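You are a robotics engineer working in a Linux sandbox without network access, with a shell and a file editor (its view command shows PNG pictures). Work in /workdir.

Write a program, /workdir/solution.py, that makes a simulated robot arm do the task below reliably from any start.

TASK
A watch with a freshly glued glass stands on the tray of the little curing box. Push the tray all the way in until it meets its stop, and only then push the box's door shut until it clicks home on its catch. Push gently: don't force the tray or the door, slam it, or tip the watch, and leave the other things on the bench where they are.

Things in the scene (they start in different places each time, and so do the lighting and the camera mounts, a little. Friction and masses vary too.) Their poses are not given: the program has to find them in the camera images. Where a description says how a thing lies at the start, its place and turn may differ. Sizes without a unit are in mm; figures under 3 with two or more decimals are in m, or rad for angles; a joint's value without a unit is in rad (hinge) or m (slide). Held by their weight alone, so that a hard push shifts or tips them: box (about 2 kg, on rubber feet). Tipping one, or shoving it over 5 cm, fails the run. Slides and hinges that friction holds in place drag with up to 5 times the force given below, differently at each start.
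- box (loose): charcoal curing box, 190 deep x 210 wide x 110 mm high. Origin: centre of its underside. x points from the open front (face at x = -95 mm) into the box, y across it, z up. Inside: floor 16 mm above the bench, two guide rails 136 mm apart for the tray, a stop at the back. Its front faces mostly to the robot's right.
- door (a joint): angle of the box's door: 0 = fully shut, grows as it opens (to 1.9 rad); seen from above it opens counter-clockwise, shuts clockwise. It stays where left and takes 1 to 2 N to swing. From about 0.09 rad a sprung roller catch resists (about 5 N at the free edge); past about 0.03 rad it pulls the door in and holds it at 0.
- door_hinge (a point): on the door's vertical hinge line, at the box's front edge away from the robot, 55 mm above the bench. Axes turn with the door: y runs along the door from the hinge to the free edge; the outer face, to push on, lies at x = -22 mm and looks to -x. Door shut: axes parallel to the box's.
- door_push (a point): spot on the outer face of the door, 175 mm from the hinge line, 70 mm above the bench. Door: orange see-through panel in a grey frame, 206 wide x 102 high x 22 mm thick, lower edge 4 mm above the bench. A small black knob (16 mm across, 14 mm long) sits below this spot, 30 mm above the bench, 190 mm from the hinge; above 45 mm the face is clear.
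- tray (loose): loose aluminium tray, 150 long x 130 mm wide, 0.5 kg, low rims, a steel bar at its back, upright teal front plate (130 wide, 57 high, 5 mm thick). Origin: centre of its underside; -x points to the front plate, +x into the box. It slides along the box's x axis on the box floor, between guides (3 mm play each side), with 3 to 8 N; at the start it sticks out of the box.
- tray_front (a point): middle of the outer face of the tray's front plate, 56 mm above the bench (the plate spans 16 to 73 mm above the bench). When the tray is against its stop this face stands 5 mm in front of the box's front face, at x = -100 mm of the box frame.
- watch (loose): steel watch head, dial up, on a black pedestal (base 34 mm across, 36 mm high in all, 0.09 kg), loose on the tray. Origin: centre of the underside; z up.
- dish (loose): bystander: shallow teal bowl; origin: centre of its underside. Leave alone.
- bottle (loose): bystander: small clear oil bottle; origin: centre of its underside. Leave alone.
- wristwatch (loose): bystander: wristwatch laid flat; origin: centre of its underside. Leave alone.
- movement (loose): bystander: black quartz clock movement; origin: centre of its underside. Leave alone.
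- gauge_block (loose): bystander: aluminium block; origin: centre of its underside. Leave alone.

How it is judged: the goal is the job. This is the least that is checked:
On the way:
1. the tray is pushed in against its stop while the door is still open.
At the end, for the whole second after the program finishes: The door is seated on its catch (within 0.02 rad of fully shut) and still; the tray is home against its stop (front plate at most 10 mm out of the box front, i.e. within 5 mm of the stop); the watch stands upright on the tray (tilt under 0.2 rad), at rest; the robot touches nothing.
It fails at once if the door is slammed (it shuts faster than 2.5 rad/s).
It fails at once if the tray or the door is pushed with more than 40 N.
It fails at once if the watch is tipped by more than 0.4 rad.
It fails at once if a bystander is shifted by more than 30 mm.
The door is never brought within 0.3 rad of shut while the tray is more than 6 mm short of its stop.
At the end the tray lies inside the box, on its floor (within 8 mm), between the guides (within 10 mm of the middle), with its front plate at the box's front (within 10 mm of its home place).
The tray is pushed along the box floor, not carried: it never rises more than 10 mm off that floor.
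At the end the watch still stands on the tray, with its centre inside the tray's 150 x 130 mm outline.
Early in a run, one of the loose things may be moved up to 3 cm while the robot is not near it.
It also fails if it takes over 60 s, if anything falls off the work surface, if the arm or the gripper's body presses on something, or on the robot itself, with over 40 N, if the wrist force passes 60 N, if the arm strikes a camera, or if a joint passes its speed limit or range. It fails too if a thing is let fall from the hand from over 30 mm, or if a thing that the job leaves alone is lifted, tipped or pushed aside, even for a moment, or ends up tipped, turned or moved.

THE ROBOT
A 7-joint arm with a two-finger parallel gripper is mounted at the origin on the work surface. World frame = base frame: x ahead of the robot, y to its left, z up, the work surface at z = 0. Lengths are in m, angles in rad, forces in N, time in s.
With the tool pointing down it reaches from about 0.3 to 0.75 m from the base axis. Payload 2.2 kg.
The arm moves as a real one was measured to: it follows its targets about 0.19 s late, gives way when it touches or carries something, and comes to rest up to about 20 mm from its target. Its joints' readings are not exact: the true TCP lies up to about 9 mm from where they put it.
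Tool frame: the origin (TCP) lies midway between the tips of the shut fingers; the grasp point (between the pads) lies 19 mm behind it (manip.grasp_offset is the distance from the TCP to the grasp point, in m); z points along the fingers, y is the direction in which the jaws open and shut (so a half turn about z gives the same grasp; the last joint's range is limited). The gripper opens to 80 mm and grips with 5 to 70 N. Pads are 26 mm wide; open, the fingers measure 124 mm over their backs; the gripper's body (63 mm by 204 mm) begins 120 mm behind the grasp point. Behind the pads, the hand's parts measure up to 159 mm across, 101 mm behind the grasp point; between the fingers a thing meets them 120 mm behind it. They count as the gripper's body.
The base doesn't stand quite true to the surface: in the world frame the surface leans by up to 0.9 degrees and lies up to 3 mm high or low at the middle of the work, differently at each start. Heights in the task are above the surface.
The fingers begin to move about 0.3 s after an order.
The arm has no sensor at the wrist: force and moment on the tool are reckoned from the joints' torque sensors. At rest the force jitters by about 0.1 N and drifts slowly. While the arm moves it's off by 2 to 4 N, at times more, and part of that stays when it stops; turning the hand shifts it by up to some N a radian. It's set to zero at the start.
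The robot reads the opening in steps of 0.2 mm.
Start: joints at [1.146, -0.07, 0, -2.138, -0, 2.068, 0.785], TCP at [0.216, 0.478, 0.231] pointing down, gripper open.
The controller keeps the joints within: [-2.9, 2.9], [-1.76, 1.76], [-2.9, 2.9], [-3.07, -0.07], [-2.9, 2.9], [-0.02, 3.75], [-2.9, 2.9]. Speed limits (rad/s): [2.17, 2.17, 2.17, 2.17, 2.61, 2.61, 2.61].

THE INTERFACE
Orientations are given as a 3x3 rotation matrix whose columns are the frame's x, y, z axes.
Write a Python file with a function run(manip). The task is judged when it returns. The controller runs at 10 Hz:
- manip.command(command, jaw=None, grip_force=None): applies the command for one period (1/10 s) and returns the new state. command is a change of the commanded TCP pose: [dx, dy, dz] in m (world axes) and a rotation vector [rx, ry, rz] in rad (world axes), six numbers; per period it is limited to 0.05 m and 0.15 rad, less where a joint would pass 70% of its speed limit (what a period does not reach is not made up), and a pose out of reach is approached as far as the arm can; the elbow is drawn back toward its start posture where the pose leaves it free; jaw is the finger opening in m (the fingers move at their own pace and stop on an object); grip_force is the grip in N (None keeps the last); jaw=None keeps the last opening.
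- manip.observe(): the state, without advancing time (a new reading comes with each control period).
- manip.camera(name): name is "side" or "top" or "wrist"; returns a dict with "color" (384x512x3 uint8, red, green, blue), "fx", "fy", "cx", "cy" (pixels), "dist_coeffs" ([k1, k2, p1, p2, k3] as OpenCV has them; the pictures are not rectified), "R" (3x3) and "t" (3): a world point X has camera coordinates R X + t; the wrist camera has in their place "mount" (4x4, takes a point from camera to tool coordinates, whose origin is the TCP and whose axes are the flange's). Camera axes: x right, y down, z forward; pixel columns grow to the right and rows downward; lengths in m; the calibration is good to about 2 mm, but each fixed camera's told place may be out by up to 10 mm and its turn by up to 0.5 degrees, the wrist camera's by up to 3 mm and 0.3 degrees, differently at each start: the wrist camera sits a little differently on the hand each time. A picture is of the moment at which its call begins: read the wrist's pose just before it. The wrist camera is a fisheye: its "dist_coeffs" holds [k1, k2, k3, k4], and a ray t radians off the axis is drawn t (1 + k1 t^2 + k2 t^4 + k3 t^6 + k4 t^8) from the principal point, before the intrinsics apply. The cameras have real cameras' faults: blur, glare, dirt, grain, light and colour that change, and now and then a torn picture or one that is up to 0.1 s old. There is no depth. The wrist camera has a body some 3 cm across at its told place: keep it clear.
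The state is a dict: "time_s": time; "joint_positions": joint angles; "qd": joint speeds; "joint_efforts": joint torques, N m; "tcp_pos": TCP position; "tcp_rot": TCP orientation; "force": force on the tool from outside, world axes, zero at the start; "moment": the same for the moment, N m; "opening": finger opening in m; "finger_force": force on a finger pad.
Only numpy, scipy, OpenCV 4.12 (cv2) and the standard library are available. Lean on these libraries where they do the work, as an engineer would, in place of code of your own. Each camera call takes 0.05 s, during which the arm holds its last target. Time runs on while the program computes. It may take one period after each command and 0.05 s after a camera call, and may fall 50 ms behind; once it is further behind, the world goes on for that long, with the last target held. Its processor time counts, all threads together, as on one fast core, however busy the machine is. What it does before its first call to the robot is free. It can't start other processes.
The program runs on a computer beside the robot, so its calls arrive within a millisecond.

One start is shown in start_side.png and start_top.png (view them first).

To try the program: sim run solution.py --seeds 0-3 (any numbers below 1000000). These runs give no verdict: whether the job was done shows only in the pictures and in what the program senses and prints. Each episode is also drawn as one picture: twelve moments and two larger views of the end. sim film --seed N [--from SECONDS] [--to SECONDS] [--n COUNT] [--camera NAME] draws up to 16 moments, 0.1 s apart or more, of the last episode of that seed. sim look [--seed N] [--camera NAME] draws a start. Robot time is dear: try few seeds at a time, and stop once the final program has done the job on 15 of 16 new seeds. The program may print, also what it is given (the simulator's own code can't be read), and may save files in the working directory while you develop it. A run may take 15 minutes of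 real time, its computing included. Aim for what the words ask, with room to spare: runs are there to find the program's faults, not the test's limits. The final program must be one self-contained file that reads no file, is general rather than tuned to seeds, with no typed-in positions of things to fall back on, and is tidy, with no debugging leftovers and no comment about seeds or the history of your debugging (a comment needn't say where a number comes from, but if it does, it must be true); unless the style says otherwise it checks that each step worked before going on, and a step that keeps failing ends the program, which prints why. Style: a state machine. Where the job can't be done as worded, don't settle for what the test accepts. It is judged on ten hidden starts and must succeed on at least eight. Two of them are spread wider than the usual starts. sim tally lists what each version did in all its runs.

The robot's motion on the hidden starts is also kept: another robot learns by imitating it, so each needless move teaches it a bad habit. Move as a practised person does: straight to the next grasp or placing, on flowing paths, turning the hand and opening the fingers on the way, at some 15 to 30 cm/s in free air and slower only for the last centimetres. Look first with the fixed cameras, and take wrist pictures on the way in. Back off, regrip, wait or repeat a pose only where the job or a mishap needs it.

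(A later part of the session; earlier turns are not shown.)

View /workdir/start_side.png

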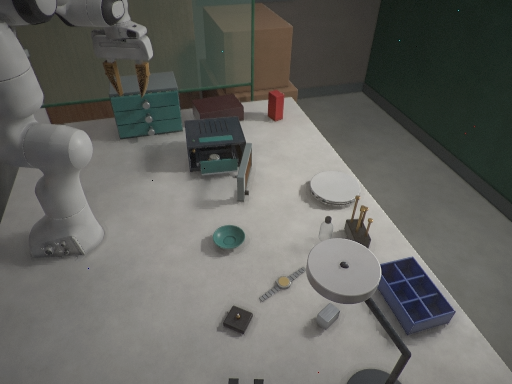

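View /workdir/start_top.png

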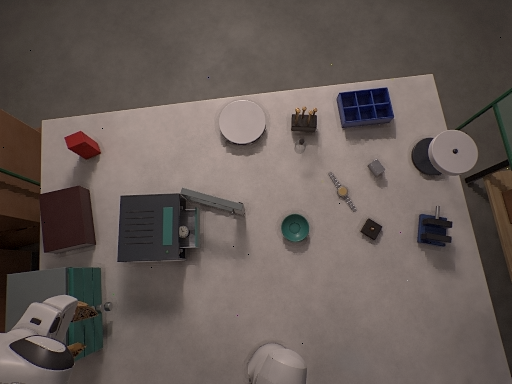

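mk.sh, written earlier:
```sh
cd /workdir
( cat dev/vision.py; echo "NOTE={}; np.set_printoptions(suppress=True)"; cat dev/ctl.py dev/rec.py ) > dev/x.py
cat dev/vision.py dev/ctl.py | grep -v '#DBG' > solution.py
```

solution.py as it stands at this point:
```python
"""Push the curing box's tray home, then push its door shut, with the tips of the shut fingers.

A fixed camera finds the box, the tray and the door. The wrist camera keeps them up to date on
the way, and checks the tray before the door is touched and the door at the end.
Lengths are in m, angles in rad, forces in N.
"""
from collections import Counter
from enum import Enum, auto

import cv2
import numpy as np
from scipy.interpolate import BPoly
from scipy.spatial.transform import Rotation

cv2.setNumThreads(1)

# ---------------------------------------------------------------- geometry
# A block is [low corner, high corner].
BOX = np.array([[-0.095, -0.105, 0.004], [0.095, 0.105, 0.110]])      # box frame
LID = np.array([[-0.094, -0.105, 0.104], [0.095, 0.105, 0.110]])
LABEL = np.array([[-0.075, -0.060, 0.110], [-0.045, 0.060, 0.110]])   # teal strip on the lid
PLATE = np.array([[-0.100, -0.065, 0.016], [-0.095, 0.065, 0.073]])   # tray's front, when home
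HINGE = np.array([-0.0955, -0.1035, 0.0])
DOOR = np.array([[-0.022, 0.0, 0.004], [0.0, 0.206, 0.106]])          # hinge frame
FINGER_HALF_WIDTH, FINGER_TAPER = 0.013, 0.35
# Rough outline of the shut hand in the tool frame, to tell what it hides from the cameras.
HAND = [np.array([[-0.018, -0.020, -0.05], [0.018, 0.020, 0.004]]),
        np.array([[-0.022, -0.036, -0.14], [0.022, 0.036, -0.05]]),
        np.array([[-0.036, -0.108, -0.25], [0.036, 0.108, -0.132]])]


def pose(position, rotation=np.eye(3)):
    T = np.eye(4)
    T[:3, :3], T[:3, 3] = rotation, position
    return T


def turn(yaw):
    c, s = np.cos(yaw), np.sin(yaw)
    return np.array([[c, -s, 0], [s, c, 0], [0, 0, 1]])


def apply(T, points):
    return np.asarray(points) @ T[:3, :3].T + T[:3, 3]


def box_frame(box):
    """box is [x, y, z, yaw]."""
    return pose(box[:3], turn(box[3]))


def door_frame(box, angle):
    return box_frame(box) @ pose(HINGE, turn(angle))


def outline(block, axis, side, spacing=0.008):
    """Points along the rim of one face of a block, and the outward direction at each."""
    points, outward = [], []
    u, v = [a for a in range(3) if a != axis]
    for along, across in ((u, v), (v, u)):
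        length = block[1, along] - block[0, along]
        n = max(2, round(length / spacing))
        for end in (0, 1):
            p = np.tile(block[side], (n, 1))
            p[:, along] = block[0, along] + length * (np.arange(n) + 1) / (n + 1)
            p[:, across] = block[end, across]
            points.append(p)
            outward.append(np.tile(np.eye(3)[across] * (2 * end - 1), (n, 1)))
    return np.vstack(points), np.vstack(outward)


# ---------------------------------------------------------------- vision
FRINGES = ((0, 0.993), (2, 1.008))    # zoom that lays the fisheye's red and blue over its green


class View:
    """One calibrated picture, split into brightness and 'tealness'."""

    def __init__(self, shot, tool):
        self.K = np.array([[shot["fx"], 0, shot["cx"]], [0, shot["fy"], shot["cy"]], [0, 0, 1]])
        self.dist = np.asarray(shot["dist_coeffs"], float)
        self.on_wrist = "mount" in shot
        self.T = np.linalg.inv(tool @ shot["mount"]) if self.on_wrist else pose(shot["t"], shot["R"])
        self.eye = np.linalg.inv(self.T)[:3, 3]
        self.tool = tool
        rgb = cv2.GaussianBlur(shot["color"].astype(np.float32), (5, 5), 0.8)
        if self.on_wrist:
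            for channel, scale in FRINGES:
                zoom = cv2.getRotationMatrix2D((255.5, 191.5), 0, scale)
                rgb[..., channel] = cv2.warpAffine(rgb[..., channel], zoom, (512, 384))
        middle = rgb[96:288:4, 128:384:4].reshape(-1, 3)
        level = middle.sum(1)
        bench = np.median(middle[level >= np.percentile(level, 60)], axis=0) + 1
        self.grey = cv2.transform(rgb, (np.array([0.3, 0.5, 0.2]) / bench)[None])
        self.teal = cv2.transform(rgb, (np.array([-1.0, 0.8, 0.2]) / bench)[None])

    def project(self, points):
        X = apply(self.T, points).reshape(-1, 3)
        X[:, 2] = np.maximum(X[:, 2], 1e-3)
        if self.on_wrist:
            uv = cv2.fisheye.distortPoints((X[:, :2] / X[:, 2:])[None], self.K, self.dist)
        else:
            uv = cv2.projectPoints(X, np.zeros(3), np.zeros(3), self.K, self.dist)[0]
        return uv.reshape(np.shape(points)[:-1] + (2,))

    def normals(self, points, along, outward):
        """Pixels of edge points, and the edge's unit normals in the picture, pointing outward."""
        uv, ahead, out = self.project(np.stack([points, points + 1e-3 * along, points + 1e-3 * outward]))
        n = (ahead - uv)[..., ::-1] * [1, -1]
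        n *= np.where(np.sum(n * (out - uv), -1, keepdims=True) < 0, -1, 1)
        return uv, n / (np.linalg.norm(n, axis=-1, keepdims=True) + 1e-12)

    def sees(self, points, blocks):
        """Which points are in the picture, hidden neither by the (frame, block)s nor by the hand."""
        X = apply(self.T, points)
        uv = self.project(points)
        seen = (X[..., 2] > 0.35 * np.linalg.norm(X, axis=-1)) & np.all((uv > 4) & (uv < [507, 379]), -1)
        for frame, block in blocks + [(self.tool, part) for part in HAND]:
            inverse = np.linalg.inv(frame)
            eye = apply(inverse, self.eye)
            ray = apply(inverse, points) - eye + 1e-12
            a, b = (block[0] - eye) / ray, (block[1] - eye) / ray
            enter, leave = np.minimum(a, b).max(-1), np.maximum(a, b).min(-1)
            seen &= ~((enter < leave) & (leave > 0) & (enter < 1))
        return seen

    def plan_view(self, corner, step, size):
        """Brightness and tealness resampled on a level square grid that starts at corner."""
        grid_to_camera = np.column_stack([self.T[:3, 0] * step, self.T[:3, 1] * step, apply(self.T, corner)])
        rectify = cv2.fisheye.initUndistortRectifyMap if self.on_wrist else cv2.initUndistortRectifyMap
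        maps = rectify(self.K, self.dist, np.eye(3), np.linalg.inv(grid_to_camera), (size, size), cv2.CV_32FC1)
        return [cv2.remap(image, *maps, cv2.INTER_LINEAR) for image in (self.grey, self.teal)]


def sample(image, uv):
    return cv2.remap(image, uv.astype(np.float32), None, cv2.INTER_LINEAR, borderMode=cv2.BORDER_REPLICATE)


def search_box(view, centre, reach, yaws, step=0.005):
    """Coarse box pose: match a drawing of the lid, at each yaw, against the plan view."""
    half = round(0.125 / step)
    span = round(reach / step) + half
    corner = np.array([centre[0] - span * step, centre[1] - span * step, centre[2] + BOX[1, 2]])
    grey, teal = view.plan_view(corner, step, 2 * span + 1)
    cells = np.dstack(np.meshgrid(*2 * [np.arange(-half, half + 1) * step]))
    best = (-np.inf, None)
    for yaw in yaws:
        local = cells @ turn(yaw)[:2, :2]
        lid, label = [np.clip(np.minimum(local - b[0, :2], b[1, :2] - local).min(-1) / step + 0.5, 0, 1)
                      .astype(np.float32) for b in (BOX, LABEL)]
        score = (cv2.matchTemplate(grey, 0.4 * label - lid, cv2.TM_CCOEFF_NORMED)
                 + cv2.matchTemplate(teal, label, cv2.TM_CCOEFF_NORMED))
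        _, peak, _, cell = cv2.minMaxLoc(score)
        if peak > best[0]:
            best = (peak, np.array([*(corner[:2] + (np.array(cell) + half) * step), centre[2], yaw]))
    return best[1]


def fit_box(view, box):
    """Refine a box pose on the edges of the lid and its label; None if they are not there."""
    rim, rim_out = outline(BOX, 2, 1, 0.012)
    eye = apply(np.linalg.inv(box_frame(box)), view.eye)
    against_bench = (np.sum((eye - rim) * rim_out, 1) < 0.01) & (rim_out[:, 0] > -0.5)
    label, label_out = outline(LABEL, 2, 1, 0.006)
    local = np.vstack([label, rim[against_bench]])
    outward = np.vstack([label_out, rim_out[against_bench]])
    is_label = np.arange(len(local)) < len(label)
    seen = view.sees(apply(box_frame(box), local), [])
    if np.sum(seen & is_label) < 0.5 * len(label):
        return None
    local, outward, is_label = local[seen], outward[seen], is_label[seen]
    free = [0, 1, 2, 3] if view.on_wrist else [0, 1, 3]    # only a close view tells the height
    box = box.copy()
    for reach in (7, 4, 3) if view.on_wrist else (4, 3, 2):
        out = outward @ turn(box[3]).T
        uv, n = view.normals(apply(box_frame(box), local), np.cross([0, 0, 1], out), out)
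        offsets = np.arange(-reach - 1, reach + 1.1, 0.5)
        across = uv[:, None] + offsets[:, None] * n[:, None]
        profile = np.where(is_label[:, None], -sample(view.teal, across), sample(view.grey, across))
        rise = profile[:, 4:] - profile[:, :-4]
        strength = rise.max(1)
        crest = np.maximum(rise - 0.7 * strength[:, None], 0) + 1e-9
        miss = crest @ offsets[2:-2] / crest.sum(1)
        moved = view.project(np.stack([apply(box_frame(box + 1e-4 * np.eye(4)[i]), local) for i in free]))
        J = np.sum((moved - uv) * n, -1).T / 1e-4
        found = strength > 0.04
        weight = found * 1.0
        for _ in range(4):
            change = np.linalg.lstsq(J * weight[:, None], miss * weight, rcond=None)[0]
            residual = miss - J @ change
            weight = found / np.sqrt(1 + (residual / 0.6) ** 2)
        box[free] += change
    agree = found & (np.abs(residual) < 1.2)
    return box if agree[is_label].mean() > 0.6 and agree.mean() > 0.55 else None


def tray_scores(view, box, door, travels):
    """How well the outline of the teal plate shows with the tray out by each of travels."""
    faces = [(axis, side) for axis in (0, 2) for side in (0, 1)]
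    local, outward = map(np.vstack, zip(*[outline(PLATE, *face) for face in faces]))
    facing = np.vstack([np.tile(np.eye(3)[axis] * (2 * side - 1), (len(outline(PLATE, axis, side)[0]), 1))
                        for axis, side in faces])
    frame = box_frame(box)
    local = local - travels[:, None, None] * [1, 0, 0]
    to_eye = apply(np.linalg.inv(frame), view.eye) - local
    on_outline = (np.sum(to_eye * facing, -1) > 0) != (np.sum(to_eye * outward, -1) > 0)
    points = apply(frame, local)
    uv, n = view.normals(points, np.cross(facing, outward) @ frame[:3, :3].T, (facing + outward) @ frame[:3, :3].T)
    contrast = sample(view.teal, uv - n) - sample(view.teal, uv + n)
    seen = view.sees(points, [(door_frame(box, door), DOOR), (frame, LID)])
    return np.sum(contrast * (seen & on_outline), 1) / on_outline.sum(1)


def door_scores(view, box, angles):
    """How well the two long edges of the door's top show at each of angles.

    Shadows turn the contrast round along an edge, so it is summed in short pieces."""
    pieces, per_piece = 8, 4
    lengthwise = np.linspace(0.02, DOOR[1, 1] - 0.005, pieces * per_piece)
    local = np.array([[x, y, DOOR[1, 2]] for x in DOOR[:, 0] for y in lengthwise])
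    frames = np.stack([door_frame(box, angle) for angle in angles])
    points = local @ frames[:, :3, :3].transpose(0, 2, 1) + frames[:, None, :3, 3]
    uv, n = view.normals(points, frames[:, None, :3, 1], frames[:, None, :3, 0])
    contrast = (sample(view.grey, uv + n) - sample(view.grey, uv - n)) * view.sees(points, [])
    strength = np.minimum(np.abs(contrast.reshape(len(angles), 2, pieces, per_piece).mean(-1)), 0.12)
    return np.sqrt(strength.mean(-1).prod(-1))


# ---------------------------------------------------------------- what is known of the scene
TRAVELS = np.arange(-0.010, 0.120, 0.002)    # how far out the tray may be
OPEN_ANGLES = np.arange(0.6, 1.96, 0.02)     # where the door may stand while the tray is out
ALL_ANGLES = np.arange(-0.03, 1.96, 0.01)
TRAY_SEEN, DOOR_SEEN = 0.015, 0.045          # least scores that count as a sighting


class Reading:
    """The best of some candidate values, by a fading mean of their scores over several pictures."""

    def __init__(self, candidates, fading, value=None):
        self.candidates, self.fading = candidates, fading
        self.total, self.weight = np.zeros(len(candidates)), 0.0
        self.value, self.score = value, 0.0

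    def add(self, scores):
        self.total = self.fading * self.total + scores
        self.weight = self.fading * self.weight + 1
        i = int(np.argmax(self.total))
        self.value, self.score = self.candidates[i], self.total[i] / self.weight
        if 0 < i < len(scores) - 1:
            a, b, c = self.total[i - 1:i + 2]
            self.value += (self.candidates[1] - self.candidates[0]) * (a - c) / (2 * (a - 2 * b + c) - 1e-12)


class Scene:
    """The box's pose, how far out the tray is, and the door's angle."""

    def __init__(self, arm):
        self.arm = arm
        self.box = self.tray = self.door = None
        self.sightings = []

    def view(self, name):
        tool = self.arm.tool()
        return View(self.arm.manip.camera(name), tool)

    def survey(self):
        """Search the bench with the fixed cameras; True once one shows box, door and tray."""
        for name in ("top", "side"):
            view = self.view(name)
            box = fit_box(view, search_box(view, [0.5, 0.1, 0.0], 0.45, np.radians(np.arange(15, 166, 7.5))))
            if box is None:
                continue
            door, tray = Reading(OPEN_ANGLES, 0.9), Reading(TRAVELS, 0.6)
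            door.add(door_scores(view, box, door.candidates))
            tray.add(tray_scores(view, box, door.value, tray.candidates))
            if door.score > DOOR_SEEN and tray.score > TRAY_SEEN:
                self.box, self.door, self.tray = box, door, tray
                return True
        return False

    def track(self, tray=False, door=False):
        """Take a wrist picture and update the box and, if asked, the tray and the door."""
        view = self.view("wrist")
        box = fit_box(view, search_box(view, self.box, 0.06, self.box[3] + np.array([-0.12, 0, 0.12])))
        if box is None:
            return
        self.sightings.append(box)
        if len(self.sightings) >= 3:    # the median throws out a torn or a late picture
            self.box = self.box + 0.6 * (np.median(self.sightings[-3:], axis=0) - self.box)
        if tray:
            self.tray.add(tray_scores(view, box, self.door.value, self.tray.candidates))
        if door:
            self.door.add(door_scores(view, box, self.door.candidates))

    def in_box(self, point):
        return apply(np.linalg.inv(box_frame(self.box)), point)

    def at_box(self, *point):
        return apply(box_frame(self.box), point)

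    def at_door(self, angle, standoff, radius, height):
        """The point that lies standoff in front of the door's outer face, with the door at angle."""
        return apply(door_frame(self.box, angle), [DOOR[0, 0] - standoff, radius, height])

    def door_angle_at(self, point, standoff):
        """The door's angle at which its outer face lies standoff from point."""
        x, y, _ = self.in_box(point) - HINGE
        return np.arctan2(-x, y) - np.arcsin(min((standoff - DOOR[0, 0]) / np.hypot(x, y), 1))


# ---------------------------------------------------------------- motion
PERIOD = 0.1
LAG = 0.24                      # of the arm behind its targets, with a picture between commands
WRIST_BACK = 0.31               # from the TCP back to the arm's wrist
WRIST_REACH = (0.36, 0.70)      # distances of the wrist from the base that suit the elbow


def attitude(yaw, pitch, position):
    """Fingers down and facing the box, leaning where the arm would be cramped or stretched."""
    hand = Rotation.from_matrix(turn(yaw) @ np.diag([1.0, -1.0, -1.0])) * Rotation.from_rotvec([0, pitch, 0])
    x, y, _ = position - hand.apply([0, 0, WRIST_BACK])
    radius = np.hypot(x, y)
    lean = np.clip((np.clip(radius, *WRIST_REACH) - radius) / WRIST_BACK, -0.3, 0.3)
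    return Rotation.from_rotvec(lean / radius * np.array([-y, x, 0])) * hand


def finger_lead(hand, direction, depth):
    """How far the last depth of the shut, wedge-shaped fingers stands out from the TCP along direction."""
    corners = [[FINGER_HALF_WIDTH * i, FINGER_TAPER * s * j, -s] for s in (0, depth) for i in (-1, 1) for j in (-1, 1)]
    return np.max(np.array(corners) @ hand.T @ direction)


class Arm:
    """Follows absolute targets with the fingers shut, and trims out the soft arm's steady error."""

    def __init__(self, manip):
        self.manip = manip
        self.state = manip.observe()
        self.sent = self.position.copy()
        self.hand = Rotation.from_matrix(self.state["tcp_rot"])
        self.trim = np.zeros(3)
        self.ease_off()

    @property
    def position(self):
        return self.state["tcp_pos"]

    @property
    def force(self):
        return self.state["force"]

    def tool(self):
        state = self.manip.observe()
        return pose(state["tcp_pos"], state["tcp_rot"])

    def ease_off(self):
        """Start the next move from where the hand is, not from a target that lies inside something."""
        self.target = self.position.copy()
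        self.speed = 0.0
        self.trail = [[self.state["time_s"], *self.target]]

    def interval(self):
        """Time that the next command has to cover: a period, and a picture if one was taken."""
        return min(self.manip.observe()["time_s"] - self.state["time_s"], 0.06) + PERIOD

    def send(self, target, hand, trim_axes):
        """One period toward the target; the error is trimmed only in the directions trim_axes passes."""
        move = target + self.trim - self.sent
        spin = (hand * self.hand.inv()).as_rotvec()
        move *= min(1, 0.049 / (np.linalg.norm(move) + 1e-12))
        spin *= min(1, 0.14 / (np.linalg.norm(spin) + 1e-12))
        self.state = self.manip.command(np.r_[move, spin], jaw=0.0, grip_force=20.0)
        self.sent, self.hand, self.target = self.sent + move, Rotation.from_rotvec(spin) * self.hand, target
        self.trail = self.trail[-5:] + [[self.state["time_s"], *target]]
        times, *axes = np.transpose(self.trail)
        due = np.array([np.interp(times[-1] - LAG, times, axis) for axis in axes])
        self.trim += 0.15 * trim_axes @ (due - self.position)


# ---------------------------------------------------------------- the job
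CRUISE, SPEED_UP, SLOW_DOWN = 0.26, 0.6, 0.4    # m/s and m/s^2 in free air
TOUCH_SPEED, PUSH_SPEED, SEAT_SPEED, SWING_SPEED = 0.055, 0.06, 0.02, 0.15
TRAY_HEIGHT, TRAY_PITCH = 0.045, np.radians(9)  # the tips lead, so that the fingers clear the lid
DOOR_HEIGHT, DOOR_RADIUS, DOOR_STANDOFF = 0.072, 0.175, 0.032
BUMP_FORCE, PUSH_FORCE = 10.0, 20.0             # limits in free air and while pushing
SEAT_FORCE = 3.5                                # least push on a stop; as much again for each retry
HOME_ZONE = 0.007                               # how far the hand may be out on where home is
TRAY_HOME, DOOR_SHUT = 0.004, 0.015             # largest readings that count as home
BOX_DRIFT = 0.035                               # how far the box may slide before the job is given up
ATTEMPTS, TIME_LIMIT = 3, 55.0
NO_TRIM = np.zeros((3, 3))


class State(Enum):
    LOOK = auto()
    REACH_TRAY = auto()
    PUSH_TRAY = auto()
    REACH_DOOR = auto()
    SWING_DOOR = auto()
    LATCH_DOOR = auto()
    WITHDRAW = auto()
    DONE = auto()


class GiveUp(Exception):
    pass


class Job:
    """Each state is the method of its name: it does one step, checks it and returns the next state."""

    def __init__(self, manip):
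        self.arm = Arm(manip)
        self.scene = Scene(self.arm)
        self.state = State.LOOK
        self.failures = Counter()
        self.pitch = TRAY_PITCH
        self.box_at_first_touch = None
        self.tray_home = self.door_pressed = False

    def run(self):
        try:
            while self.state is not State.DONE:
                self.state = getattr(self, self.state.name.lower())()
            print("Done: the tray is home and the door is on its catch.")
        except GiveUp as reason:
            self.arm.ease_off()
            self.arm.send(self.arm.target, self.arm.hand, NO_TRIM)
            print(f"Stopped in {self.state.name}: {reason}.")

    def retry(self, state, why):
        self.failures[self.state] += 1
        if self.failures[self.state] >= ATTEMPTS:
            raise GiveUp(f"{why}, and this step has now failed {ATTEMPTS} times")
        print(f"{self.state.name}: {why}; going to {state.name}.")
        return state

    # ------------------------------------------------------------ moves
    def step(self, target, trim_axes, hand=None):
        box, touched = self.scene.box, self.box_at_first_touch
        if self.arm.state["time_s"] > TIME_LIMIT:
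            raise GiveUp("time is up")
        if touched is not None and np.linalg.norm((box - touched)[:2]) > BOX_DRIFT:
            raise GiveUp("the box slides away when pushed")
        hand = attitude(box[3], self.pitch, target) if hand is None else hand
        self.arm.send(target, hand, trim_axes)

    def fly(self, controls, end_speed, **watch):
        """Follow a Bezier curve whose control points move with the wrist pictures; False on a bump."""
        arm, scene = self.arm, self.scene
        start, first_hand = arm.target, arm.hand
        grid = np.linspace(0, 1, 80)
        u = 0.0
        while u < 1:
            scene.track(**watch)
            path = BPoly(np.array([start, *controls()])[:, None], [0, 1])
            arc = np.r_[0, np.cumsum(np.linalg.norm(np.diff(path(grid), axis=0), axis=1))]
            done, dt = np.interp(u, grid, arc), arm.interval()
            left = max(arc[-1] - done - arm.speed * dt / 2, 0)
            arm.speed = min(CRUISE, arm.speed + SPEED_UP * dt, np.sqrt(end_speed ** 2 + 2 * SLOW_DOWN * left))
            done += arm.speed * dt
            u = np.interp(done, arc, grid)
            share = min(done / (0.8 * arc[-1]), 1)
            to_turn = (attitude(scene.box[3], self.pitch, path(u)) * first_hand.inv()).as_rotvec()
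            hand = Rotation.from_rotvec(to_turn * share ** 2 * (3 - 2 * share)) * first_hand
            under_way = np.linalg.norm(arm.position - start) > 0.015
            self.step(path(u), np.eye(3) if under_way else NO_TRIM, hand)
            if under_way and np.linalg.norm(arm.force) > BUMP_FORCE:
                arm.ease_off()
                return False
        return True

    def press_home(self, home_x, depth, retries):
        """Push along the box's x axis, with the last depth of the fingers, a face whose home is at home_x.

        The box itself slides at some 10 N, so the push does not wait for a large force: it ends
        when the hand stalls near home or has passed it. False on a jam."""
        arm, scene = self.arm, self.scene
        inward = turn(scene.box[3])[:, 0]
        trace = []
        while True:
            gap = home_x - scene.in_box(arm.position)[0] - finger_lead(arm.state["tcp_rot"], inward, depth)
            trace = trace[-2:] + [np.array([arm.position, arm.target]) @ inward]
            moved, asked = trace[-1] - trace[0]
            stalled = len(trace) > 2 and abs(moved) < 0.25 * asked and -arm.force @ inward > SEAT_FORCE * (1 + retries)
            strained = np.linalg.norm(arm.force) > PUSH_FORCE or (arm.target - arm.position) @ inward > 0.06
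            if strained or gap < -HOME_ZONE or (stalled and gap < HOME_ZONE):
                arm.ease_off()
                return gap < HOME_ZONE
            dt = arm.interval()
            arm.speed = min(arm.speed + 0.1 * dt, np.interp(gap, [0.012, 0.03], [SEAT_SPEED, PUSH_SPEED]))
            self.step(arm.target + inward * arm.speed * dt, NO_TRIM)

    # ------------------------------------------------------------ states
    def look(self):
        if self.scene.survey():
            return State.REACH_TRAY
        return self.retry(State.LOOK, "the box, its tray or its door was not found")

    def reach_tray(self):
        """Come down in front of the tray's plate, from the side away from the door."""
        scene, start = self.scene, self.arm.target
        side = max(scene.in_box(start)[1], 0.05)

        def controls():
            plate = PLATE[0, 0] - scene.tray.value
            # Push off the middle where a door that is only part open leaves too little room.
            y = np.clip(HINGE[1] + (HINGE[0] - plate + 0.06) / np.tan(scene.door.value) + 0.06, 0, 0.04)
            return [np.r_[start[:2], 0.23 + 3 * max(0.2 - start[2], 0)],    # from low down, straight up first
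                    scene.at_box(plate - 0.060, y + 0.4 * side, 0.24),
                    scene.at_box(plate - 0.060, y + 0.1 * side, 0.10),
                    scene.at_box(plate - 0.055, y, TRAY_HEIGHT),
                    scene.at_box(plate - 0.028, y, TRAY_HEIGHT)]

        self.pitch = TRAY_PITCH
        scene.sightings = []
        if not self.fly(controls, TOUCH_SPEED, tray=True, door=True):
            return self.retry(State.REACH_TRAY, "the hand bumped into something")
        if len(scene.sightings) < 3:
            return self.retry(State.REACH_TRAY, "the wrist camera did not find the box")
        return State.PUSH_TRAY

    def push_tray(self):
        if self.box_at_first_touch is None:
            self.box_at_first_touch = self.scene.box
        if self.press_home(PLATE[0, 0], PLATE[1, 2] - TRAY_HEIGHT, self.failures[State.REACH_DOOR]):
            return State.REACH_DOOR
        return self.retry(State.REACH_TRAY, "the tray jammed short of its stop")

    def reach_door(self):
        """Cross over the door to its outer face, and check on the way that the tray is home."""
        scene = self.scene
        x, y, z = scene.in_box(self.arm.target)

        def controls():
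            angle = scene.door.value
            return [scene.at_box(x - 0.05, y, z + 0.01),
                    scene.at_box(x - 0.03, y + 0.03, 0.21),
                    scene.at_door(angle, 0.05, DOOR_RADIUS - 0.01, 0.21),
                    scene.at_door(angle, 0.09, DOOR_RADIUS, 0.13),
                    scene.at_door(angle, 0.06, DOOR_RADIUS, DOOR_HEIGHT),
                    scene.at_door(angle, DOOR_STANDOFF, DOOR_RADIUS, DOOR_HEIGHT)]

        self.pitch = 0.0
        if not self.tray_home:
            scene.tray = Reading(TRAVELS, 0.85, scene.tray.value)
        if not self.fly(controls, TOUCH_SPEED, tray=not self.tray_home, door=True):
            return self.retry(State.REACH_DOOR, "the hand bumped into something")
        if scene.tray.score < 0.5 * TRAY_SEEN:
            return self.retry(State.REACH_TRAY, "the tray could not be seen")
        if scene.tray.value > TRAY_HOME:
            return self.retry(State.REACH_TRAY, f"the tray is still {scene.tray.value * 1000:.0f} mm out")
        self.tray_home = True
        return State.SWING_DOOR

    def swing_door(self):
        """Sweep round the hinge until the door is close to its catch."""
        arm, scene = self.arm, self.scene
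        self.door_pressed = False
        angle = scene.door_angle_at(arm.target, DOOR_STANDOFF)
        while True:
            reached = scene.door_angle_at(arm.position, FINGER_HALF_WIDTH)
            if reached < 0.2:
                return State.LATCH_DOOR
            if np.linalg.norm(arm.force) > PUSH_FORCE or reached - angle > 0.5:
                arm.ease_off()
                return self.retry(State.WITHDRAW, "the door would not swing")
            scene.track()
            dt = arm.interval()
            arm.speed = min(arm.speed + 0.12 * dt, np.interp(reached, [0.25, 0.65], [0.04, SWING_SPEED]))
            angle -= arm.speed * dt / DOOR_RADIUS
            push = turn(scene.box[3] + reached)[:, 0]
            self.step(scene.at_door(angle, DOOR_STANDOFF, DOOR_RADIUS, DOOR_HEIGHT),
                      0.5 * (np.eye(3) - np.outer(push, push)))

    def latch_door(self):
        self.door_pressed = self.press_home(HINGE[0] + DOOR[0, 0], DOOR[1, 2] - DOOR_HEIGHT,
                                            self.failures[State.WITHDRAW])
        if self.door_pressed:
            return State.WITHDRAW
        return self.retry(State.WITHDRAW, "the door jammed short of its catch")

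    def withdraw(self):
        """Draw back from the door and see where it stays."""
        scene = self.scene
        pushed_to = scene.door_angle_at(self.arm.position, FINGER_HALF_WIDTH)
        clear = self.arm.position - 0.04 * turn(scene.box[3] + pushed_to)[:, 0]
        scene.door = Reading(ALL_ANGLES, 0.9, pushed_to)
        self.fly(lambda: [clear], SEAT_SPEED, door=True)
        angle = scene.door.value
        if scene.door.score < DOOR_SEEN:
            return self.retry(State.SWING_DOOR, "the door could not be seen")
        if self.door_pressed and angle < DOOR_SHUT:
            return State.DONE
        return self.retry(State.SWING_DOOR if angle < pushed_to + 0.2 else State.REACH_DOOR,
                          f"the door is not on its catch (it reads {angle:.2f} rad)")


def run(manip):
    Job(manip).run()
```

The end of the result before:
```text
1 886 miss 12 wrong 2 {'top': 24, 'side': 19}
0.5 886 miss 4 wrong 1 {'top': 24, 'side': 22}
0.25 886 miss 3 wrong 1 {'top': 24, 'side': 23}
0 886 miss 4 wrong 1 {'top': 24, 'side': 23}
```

```bash
cd /workdir; python3 - <<'E'
s=open('dev/vision.py').read()
s=s.replace("score = (cv2.matchTemplate(grey,","# Glare on the lid upsets brightness more than colour, so brightness counts for less.\n        score = (0.3 * cv2.matchTemplate(grey,")
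a=s.index("    faces = [(axis");b=s.index("    frame = box_frame(box)\n    local = local - travels")
s=s[:a]+'''    rims = [outline(PLATE, axis, side) for axis in (0, 2) for side in (0, 1)]
    local, outward, facing = map(np.vstack, zip(*rims))
'''+s[b:]
s=s.replace('"""Points along the rim of one face of a block, and the outward direction at each."""','"""Points along the rim of one face of a block, with the outward direction and face normal at each."""')
s=s.replace("    return np.vstack(points), np.vstack(outward)\n","    points = np.vstack(points)\n    return points, np.vstack(outward), np.tile(np.eye(3)[axis] * (2 * side - 1), (len(points), 1))\n")
s=s.replace("rim, rim_out = outline","rim, rim_out, _ = outline").replace("label, label_out = outline","label, label_out, _ = outline")
s=s.replace("def sample(image, uv):\n",'def sample(image, uv):\n    """Values of image at the pixels uv."""\n')
open('dev/vision.py','w').write(s)
E
sh dev/mk.sh; sed -n 1,235p solution.py; grep -nE "NOTE|DBG|seed" solution.py; awk 'length>120' solution.py
rm -f pics/look_*; for s in $(seq 200 247); do sim look --seed $s --camera top | awk '{print $2}'; done > dev/looks.txt
python3 - <<'E'
import cv2,numpy as np
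t=[]
for i,f in enumerate(open('dev/looks.txt').read().split()):
    im=cv2.imread(f)[100:320,80:380].copy();cv2.putText(im,str(200+i),(3,16),0,.55,(0,255,255),2);t.append(im)
cv2.imwrite('dev/a.png',np.vstack([np.hstack(t[j:j+6]) for j in range(0,48,6)]))
E
```

View /workdir/dev/a.png

```text
"""Push the curing box's tray home, then push its door shut, with the tips of the shut fingers.

A fixed camera finds the box, the tray and the door. The wrist camera keeps them up to date on
the way, and checks the tray before the door is touched and the door at the end.
Lengths are in m, angles in rad, forces in N.
"""
from collections import Counter
from enum import Enum, auto

import cv2
import numpy as np
from scipy.interpolate import BPoly
from scipy.spatial.transform import Rotation

cv2.setNumThreads(1)

# ---------------------------------------------------------------- geometry
# A block is [low corner, high corner].
BOX = np.array([[-0.095, -0.105, 0.004], [0.095, 0.105, 0.110]])      # box frame
LID = np.array([[-0.094, -0.105, 0.104], [0.095, 0.105, 0.110]])
LABEL = np.array([[-0.075, -0.060, 0.110], [-0.045, 0.060, 0.110]])   # teal strip on the lid
PLATE = np.array([[-0.100, -0.065, 0.016], [-0.095, 0.065, 0.073]])   # tray's front, when home
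HINGE = np.array([-0.0955, -0.1035, 0.0])
DOOR = np.array([[-0.022, 0.0, 0.004], [0.0, 0.206, 0.106]])          # hinge frame
FINGER_HALF_WIDTH, FINGER_TAPER = 0.013, 0.35
# Rough outline of the shut hand in the tool frame, to tell what it hides from the cameras.
HAND = [np.array([[-0.018, -0.020, -0.05], [0.018, 0.020, 0.004]]),
        np.array([[-0.022, -0.036, -0.14], [0.022, 0.036, -0.05]]),
        np.array([[-0.036, -0.108, -0.25], [0.036, 0.108, -0.132]])]


def pose(position, rotation=np.eye(3)):
    T = np.eye(4)
    T[:3, :3], T[:3, 3] = rotation, position
    return T


def turn(yaw):
    c, s = np.cos(yaw), np.sin(yaw)
    return np.array([[c, -s, 0], [s, c, 0], [0, 0, 1]])


def apply(T, points):
    return np.asarray(points) @ T[:3, :3].T + T[:3, 3]


def box_frame(box):
    """box is [x, y, z, yaw]."""
    return pose(box[:3], turn(box[3]))


def door_frame(box, angle):
    return box_frame(box) @ pose(HINGE, turn(angle))


def outline(block, axis, side, spacing=0.008):
    """Points along the rim of one face of a block, with the outward direction and face normal at each."""
    points, outward = [], []
    u, v = [a for a in range(3) if a != axis]
    for along, across in ((u, v), (v, u)):
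        length = block[1, along] - block[0, along]
        n = max(2, round(length / spacing))
        for end in (0, 1):
            p = np.tile(block[side], (n, 1))
            p[:, along] = block[0, along] + length * (np.arange(n) + 1) / (n + 1)
            p[:, across] = block[end, across]
            points.append(p)
            outward.append(np.tile(np.eye(3)[across] * (2 * end - 1), (n, 1)))
    points = np.vstack(points)
    return points, np.vstack(outward), np.tile(np.eye(3)[axis] * (2 * side - 1), (len(points), 1))


# ---------------------------------------------------------------- vision
FRINGES = ((0, 0.993), (2, 1.008))    # zoom that lays the fisheye's red and blue over its green


class View:
    """One calibrated picture, split into brightness and 'tealness'."""

    def __init__(self, shot, tool):
        self.K = np.array([[shot["fx"], 0, shot["cx"]], [0, shot["fy"], shot["cy"]], [0, 0, 1]])
        self.dist = np.asarray(shot["dist_coeffs"], float)
        self.on_wrist = "mount" in shot
        self.T = np.linalg.inv(tool @ shot["mount"]) if self.on_wrist else pose(shot["t"], shot["R"])
        self.eye = np.linalg.inv(self.T)[:3, 3]
        self.tool = tool
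        rgb = cv2.GaussianBlur(shot["color"].astype(np.float32), (5, 5), 0.8)
        if self.on_wrist:
            for channel, scale in FRINGES:
                zoom = cv2.getRotationMatrix2D((255.5, 191.5), 0, scale)
                rgb[..., channel] = cv2.warpAffine(rgb[..., channel], zoom, (512, 384))
        middle = rgb[96:288:4, 128:384:4].reshape(-1, 3)
        level = middle.sum(1)
        bench = np.median(middle[level >= np.percentile(level, 60)], axis=0) + 1
        self.grey = cv2.transform(rgb, (np.array([0.3, 0.5, 0.2]) / bench)[None])
        self.teal = cv2.transform(rgb, (np.array([-1.0, 0.8, 0.2]) / bench)[None])

    def project(self, points):
        X = apply(self.T, points).reshape(-1, 3)
        X[:, 2] = np.maximum(X[:, 2], 1e-3)
        if self.on_wrist:
            uv = cv2.fisheye.distortPoints((X[:, :2] / X[:, 2:])[None], self.K, self.dist)
        else:
            uv = cv2.projectPoints(X, np.zeros(3), np.zeros(3), self.K, self.dist)[0]
        return uv.reshape(np.shape(points)[:-1] + (2,))

    def normals(self, points, along, outward):
        """Pixels of edge points, and the edge's unit normals in the picture, pointing outward."""
        uv, ahead, out = self.project(np.stack([points, points + 1e-3 * along, points + 1e-3 * outward]))
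        n = (ahead - uv)[..., ::-1] * [1, -1]
        n *= np.where(np.sum(n * (out - uv), -1, keepdims=True) < 0, -1, 1)
        return uv, n / (np.linalg.norm(n, axis=-1, keepdims=True) + 1e-12)

    def sees(self, points, blocks):
        """Which points are in the picture, hidden neither by the (frame, block)s nor by the hand."""
        X = apply(self.T, points)
        uv = self.project(points)
        seen = (X[..., 2] > 0.35 * np.linalg.norm(X, axis=-1)) & np.all((uv > 4) & (uv < [507, 379]), -1)
        for frame, block in blocks + [(self.tool, part) for part in HAND]:
            inverse = np.linalg.inv(frame)
            eye = apply(inverse, self.eye)
            ray = apply(inverse, points) - eye + 1e-12
            a, b = (block[0] - eye) / ray, (block[1] - eye) / ray
            enter, leave = np.minimum(a, b).max(-1), np.maximum(a, b).min(-1)
            seen &= ~((enter < leave) & (leave > 0) & (enter < 1))
        return seen

    def plan_view(self, corner, step, size):
        """Brightness and tealness resampled on a level square grid that starts at corner."""
        grid_to_camera = np.column_stack([self.T[:3, 0] * step, self.T[:3, 1] * step, apply(self.T, corner)])
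        rectify = cv2.fisheye.initUndistortRectifyMap if self.on_wrist else cv2.initUndistortRectifyMap
        maps = rectify(self.K, self.dist, np.eye(3), np.linalg.inv(grid_to_camera), (size, size), cv2.CV_32FC1)
        return [cv2.remap(image, *maps, cv2.INTER_LINEAR) for image in (self.grey, self.teal)]


def sample(image, uv):
    """Values of image at the pixels uv."""
    return cv2.remap(image, uv.astype(np.float32), None, cv2.INTER_LINEAR, borderMode=cv2.BORDER_REPLICATE)


def search_box(view, centre, reach, yaws, step=0.005):
    """Coarse box pose: match a drawing of the lid, at each yaw, against the plan view."""
    half = round(0.125 / step)
    span = round(reach / step) + half
    corner = np.array([centre[0] - span * step, centre[1] - span * step, centre[2] + BOX[1, 2]])
    grey, teal = view.plan_view(corner, step, 2 * span + 1)
    cells = np.dstack(np.meshgrid(*2 * [np.arange(-half, half + 1) * step]))
    best = (-np.inf, None)
    for yaw in yaws:
        local = cells @ turn(yaw)[:2, :2]
        lid, label = [np.clip(np.minimum(local - b[0, :2], b[1, :2] - local).min(-1) / step + 0.5, 0, 1)
                      .astype(np.float32) for b in (BOX, LABEL)]
        # Glare on the lid upsets brightness more than colour, so brightness counts for less.
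        score = (0.3 * cv2.matchTemplate(grey, 0.4 * label - lid, cv2.TM_CCOEFF_NORMED)
                 + cv2.matchTemplate(teal, label, cv2.TM_CCOEFF_NORMED))
        _, peak, _, cell = cv2.minMaxLoc(score)
        if peak > best[0]:
            best = (peak, np.array([*(corner[:2] + (np.array(cell) + half) * step), centre[2], yaw]))
    return best[1]


def fit_box(view, box):
    """Refine a box pose on the edges of the lid and its label; None if they are not there."""
    rim, rim_out, _ = outline(BOX, 2, 1, 0.012)
    eye = apply(np.linalg.inv(box_frame(box)), view.eye)
    against_bench = (np.sum((eye - rim) * rim_out, 1) < 0.01) & (rim_out[:, 0] > -0.5)
    label, label_out, _ = outline(LABEL, 2, 1, 0.006)
    local = np.vstack([label, rim[against_bench]])
    outward = np.vstack([label_out, rim_out[against_bench]])
    is_label = np.arange(len(local)) < len(label)
    seen = view.sees(apply(box_frame(box), local), [])
    if np.sum(seen & is_label) < 0.5 * len(label):
        return None
    local, outward, is_label = local[seen], outward[seen], is_label[seen]
    free = [0, 1, 2, 3] if view.on_wrist else [0, 1, 3]    # only a close view tells the height
    box = box.copy()
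    for reach in (7, 4, 3) if view.on_wrist else (4, 3, 2):
        out = outward @ turn(box[3]).T
        uv, n = view.normals(apply(box_frame(box), local), np.cross([0, 0, 1], out), out)
        offsets = np.arange(-reach - 1, reach + 1.1, 0.5)
        across = uv[:, None] + offsets[:, None] * n[:, None]
        profile = np.where(is_label[:, None], -sample(view.teal, across), sample(view.grey, across))
        rise = profile[:, 4:] - profile[:, :-4]
        strength = rise.max(1)
        crest = np.maximum(rise - 0.7 * strength[:, None], 0) + 1e-9
        miss = crest @ offsets[2:-2] / crest.sum(1)
        moved = view.project(np.stack([apply(box_frame(box + 1e-4 * np.eye(4)[i]), local) for i in free]))
        J = np.sum((moved - uv) * n, -1).T / 1e-4
        found = strength > 0.04
        weight = found * 1.0
        for _ in range(4):
            change = np.linalg.lstsq(J * weight[:, None], miss * weight, rcond=None)[0]
            residual = miss - J @ change
            weight = found / np.sqrt(1 + (residual / 0.6) ** 2)
        box[free] += change
    agree = found & (np.abs(residual) < 1.2)
    return box if agree[is_label].mean() > 0.6 and agree.mean() > 0.55 else None


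def tray_scores(view, box, door, travels):
    """How well the outline of the teal plate shows with the tray out by each of travels."""
    rims = [outline(PLATE, axis, side) for axis in (0, 2) for side in (0, 1)]
    local, outward, facing = map(np.vstack, zip(*rims))
    frame = box_frame(box)
    local = local - travels[:, None, None] * [1, 0, 0]
    to_eye = apply(np.linalg.inv(frame), view.eye) - local
    on_outline = (np.sum(to_eye * facing, -1) > 0) != (np.sum(to_eye * outward, -1) > 0)
    points = apply(frame, local)
    uv, n = view.normals(points, np.cross(facing, outward) @ frame[:3, :3].T, (facing + outward) @ frame[:3, :3].T)
    contrast = sample(view.teal, uv - n) - sample(view.teal, uv + n)
    seen = view.sees(points, [(door_frame(box, door), DOOR), (frame, LID)])
    return np.sum(contrast * (seen & on_outline), 1) / on_outline.sum(1)


def door_scores(view, box, angles):
    """How well the two long edges of the door's top show at each of angles.

    Shadows turn the contrast round along an edge, so it is summed in short pieces."""
    pieces, per_piece = 8, 4
    lengthwise = np.linspace(0.02, DOOR[1, 1] - 0.005, pieces * per_piece)
    local = np.array([[x, y, DOOR[1, 2]] for x in DOOR[:, 0] for y in lengthwise])
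    frames = np.stack([door_frame(box, angle) for angle in angles])
    points = local @ frames[:, :3, :3].transpose(0, 2, 1) + frames[:, None, :3, 3]
    uv, n = view.normals(points, frames[:, None, :3, 1], frames[:, None, :3, 0])
    contrast = (sample(view.grey, uv + n) - sample(view.grey, uv - n)) * view.sees(points, [])
    strength = np.minimum(np.abs(contrast.reshape(len(angles), 2, pieces, per_piece).mean(-1)), 0.12)
    return np.sqrt(strength.mean(-1).prod(-1))


# ---------------------------------------------------------------- what is known of the scene
TRAVELS = np.arange(-0.010, 0.120, 0.002)    # how far out the tray may be
OPEN_ANGLES = np.arange(0.6, 1.96, 0.02)     # where the door may stand while the tray is out
ALL_ANGLES = np.arange(-0.03, 1.96, 0.01)
TRAY_SEEN, DOOR_SEEN = 0.015, 0.045          # least scores that count as a sighting
```

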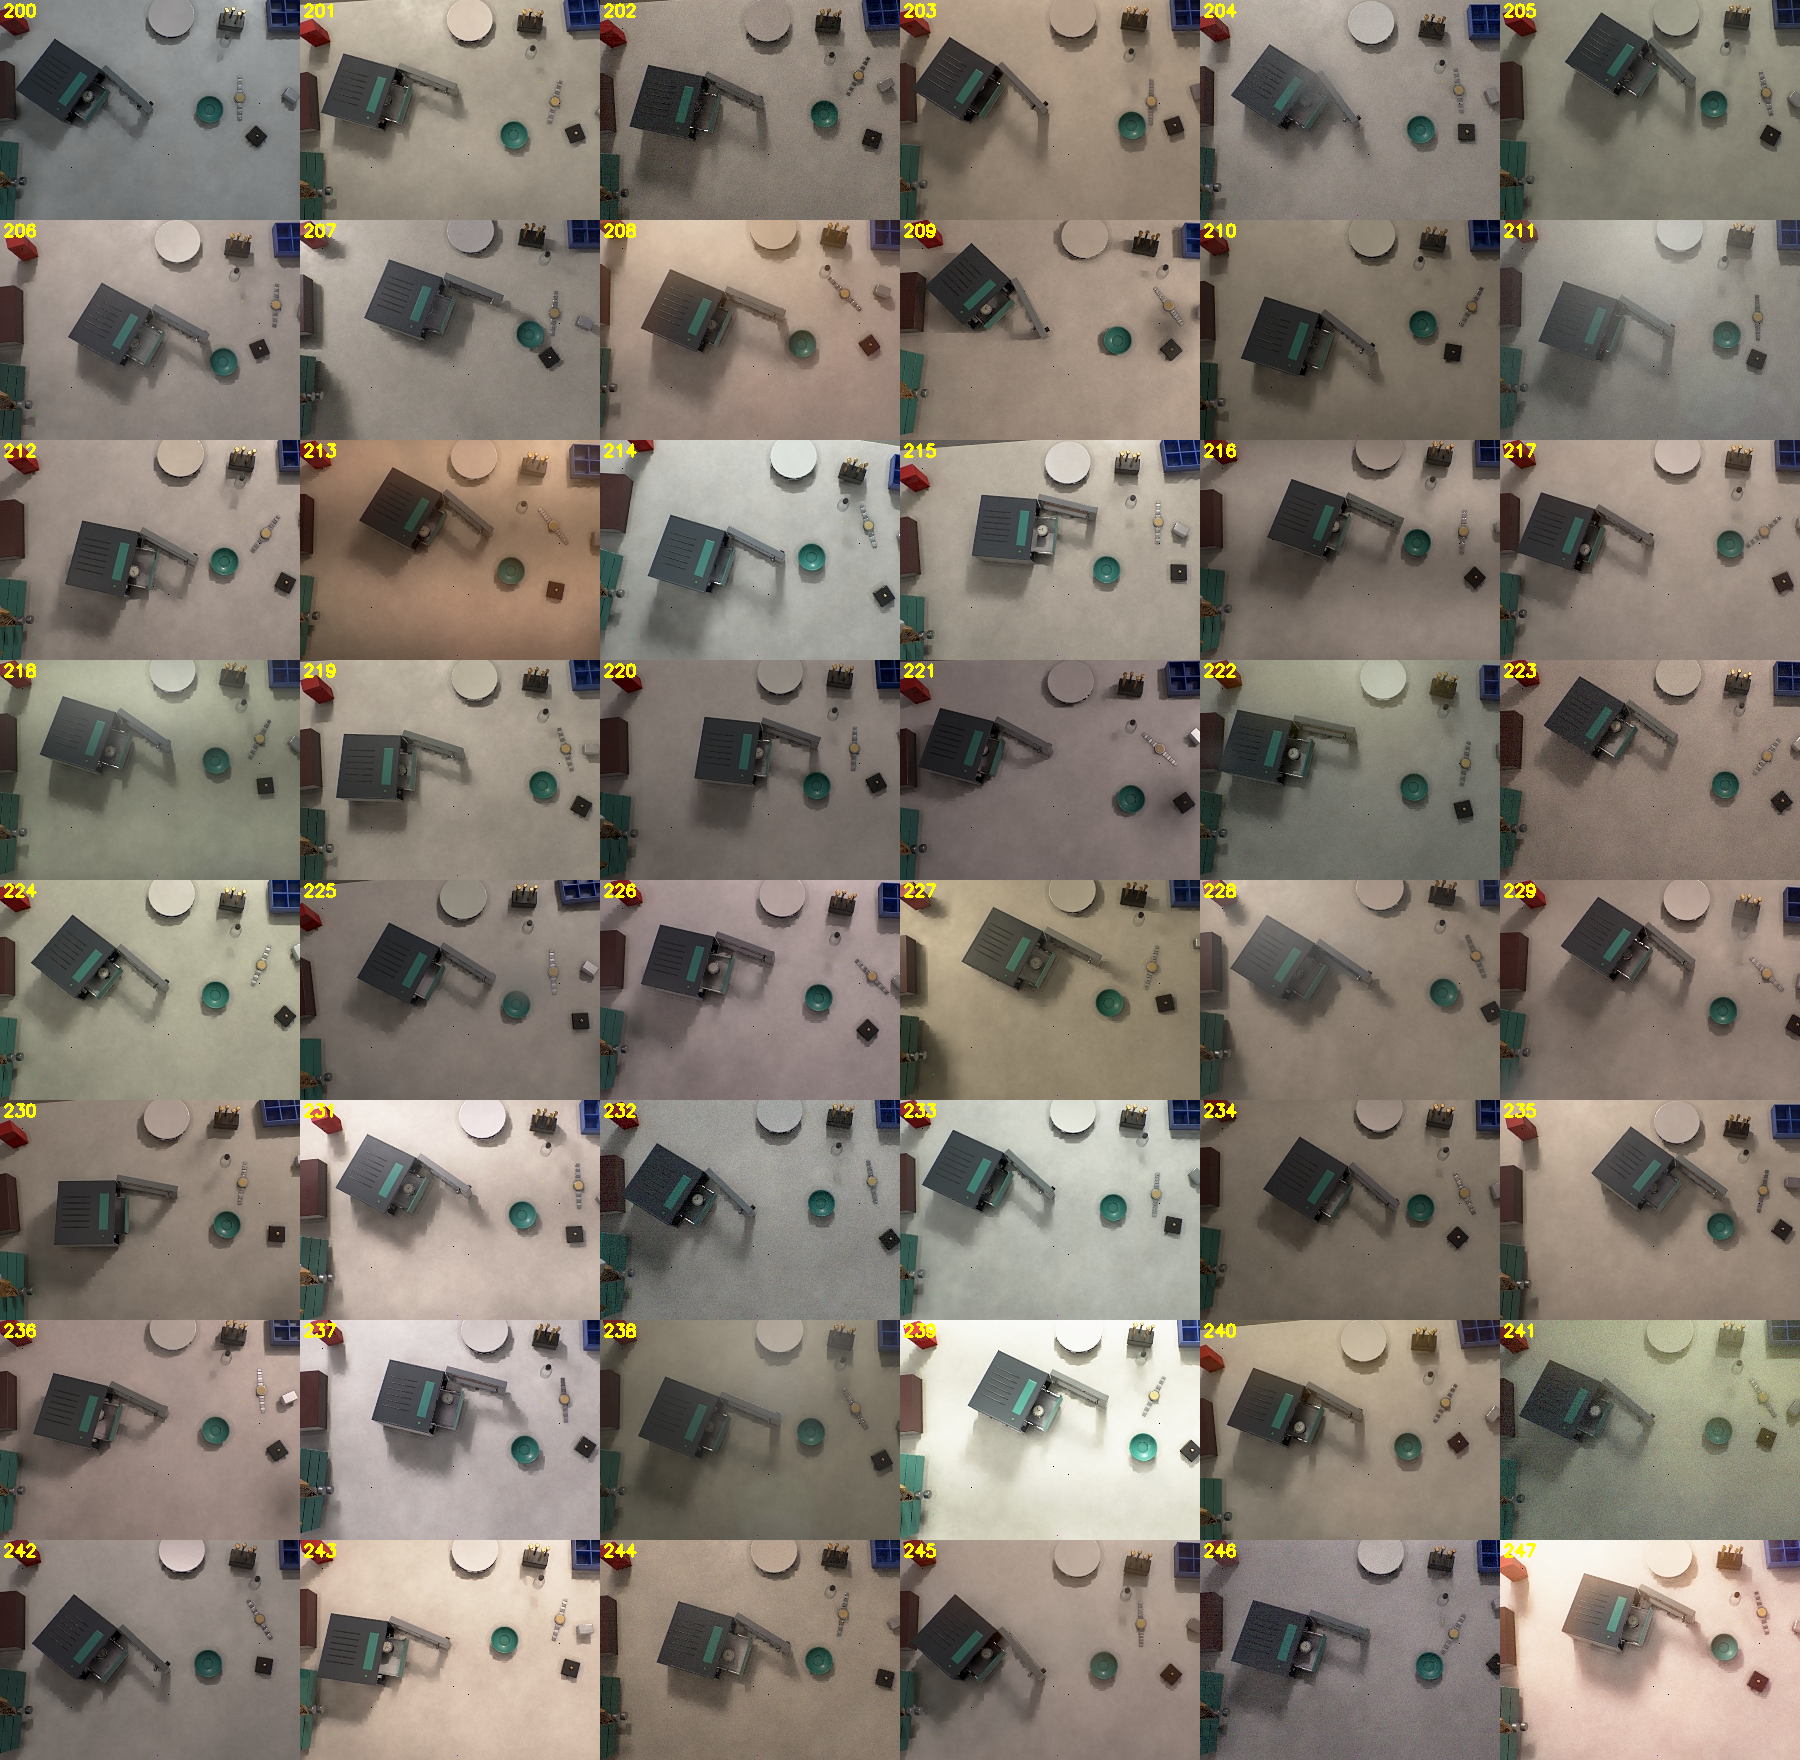

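```bash
cd /workdir; python3 - <<'E'
s=open('dev/ctl.py').read()
s=s.replace("search_box(view, [0.5, 0.1, 0.0], 0.45, np.radians(np.arange(15, 166, 7.5)))","search_box(view, SEARCH_CENTRE, SEARCH_REACH, SEARCH_YAWS)")
s=s.replace("TRAVELS = np.arange(-0.010","SEARCH_CENTRE, SEARCH_REACH = (0.5, 0.1, 0.0), 0.45    # a square over the bench in front of the robot\nSEARCH_YAWS = np.radians(np.arange(15, 166, 7.5))      # the box's front faces mostly to the right\nTRAVELS = np.arange(-0.010",1)
open('dev/ctl.py','w').write(s)
E
sh dev/mk.sh; for s in 204 215 220 228 237 241; do sim run dev/x.py --seeds $s-$s | grep -vE "drawn|missed 0|printed|^1 run"; done
```

```text
seed 204: ran (11.45 s)
  peaks (forces smoothed over 0.04 s; joint_speed as a share of its limit): {'wrist_N': 8.07, 'joint_speed': 0.36}
    survey top [0.583 0.31  0.    0.998] door 1.224 0.098 tray 0.0593 0.049
       n 16 [0.581 0.316 0.009 1.006] tray 60.2 0.178 door 1.200 0.099
       end gap -1.0 F 5.3
        [0.579 0.313 0.004 1.011] tray -0.3 0.037 door 1.214 0.060
       end gap -2.2 F 7.3
        [0.582 0.317 0.01  1.007] moved [0. 1. 1. 1.] door -0.003 0.089
    Done: the tray is home and the door is on its catch.
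    log 23115
seed 215: ran (12.5 s)
  peaks (forces smoothed over 0.04 s; joint_speed as a share of its limit): {'wrist_N': 7.12, 'joint_speed': 0.5}
    survey top [0.578 0.227 0.    1.401] door 1.416 0.120 tray 0.0642 0.071
       n 20 [ 0.586  0.224 -0.001  1.413] tray 68.5 0.119 door 1.448 0.078
       end gap 0.7 F 4.4
        [ 0.584  0.22  -0.003  1.411] tray 0.0 0.067 door 1.442 0.048
       end gap -2.0 F 5.1
        [0.586 0.226 0.002 1.413] moved [ 0.  2.  3. -0.] door 0.001 0.091
    Done: the tray is home and the door is on its catch.
    log 12473
seed 220: ran (11.5 s)
  peaks (forces smoothed over 0.04 s; joint_speed as a share of its limit): {'wrist_N': 6.42, 'joint_speed': 0.54}
    survey top [0.522 0.177 0.    1.451] door 1.346 0.114 tray 0.0329 0.067
       n 15 [0.525 0.169 0.004 1.45 ] tray 35.4 0.115 door 1.341 0.053
    2.90 PUSH_TRAY missed 4
       end gap -0.8 F 3.7
    4.50 REACH_DOOR missed 4
        [ 0.522  0.168 -0.002  1.457] tray -0.6 0.051 door 1.329 0.042
    6.30 SWING_DOOR missed 4
    8.25 LATCH_DOOR missed 4
       end gap -2.2 F 5.4
    9.45 WITHDRAW missed 4
        [0.524 0.172 0.005 1.451] moved [-0.  2.  1.  1.] door -0.007 0.096
    Done: the tray is home and the door is on its catch.
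    log 28067
seed 228: ran (11.35 s)
  peaks (forces smoothed over 0.04 s; joint_speed as a share of its limit): {'wrist_N': 7.42, 'joint_speed': 0.34}
    survey top [0.564 0.343 0.    1.028] door 1.512 0.114 tray 0.0556 0.051
       n 14 [0.567 0.345 0.013 1.044] tray 54.6 0.158 door 1.492 0.095
    2.30 PUSH_TRAY missed 1
       end gap 1.1 F 5.2
    4.00 REACH_DOOR missed 1
        [0.564 0.342 0.007 1.05 ] tray -0.6 0.035 door 1.507 0.057
    5.95 SWING_DOOR missed 1
    8.20 LATCH_DOOR missed 1
       end gap -0.2 F 5.8
    9.30 WITHDRAW missed 1
        [0.567 0.347 0.012 1.045] moved [ 0.  1. -0.  1.] door -0.003 0.075
    Done: the tray is home and the door is on its catch.
    log 13970
seed 237: ran (12.95 s)
  peaks (forces smoothed over 0.04 s; joint_speed as a share of its limit): {'wrist_N': 6.06, 'joint_speed': 0.49}
    survey top [0.561 0.247 0.    1.358] door 1.541 0.117 tray 0.0633 0.071
       n 19 [0.569 0.236 0.002 1.371] tray 67.6 0.154 door 1.561 0.074
       end gap -1.1 F 3.9
        [ 0.567  0.234 -0.002  1.374] tray 0.9 0.035 door 1.561 0.045
       end gap -3.9 F 5.8
        [0.569 0.239 0.004 1.371] moved [ 0.  3.  3. -0.] door 0.001 0.078
    Done: the tray is home and the door is on its catch.
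    log 99933
seed 241: ran (11.35 s)
  peaks (forces smoothed over 0.04 s; joint_speed as a share of its limit): {'wrist_N': 7.88, 'joint_speed': 0.35}
    survey top [0.564 0.363 0.    1.133] door 1.302 0.088 tray 0.0444 0.038
       n 15 [0.572 0.357 0.012 1.134] tray 45.8 0.108 door 1.281 0.093
       end gap -2.6 F 4.1
        [0.571 0.353 0.009 1.137] tray -0.9 0.040 door 1.286 0.051
       end gap -4.0 F 7.7
        [0.572 0.358 0.013 1.137] moved [-0.  2.  1.  3.] door -0.005 0.080
    Done: the tray is home and the door is on its catch.
    log 97882
```

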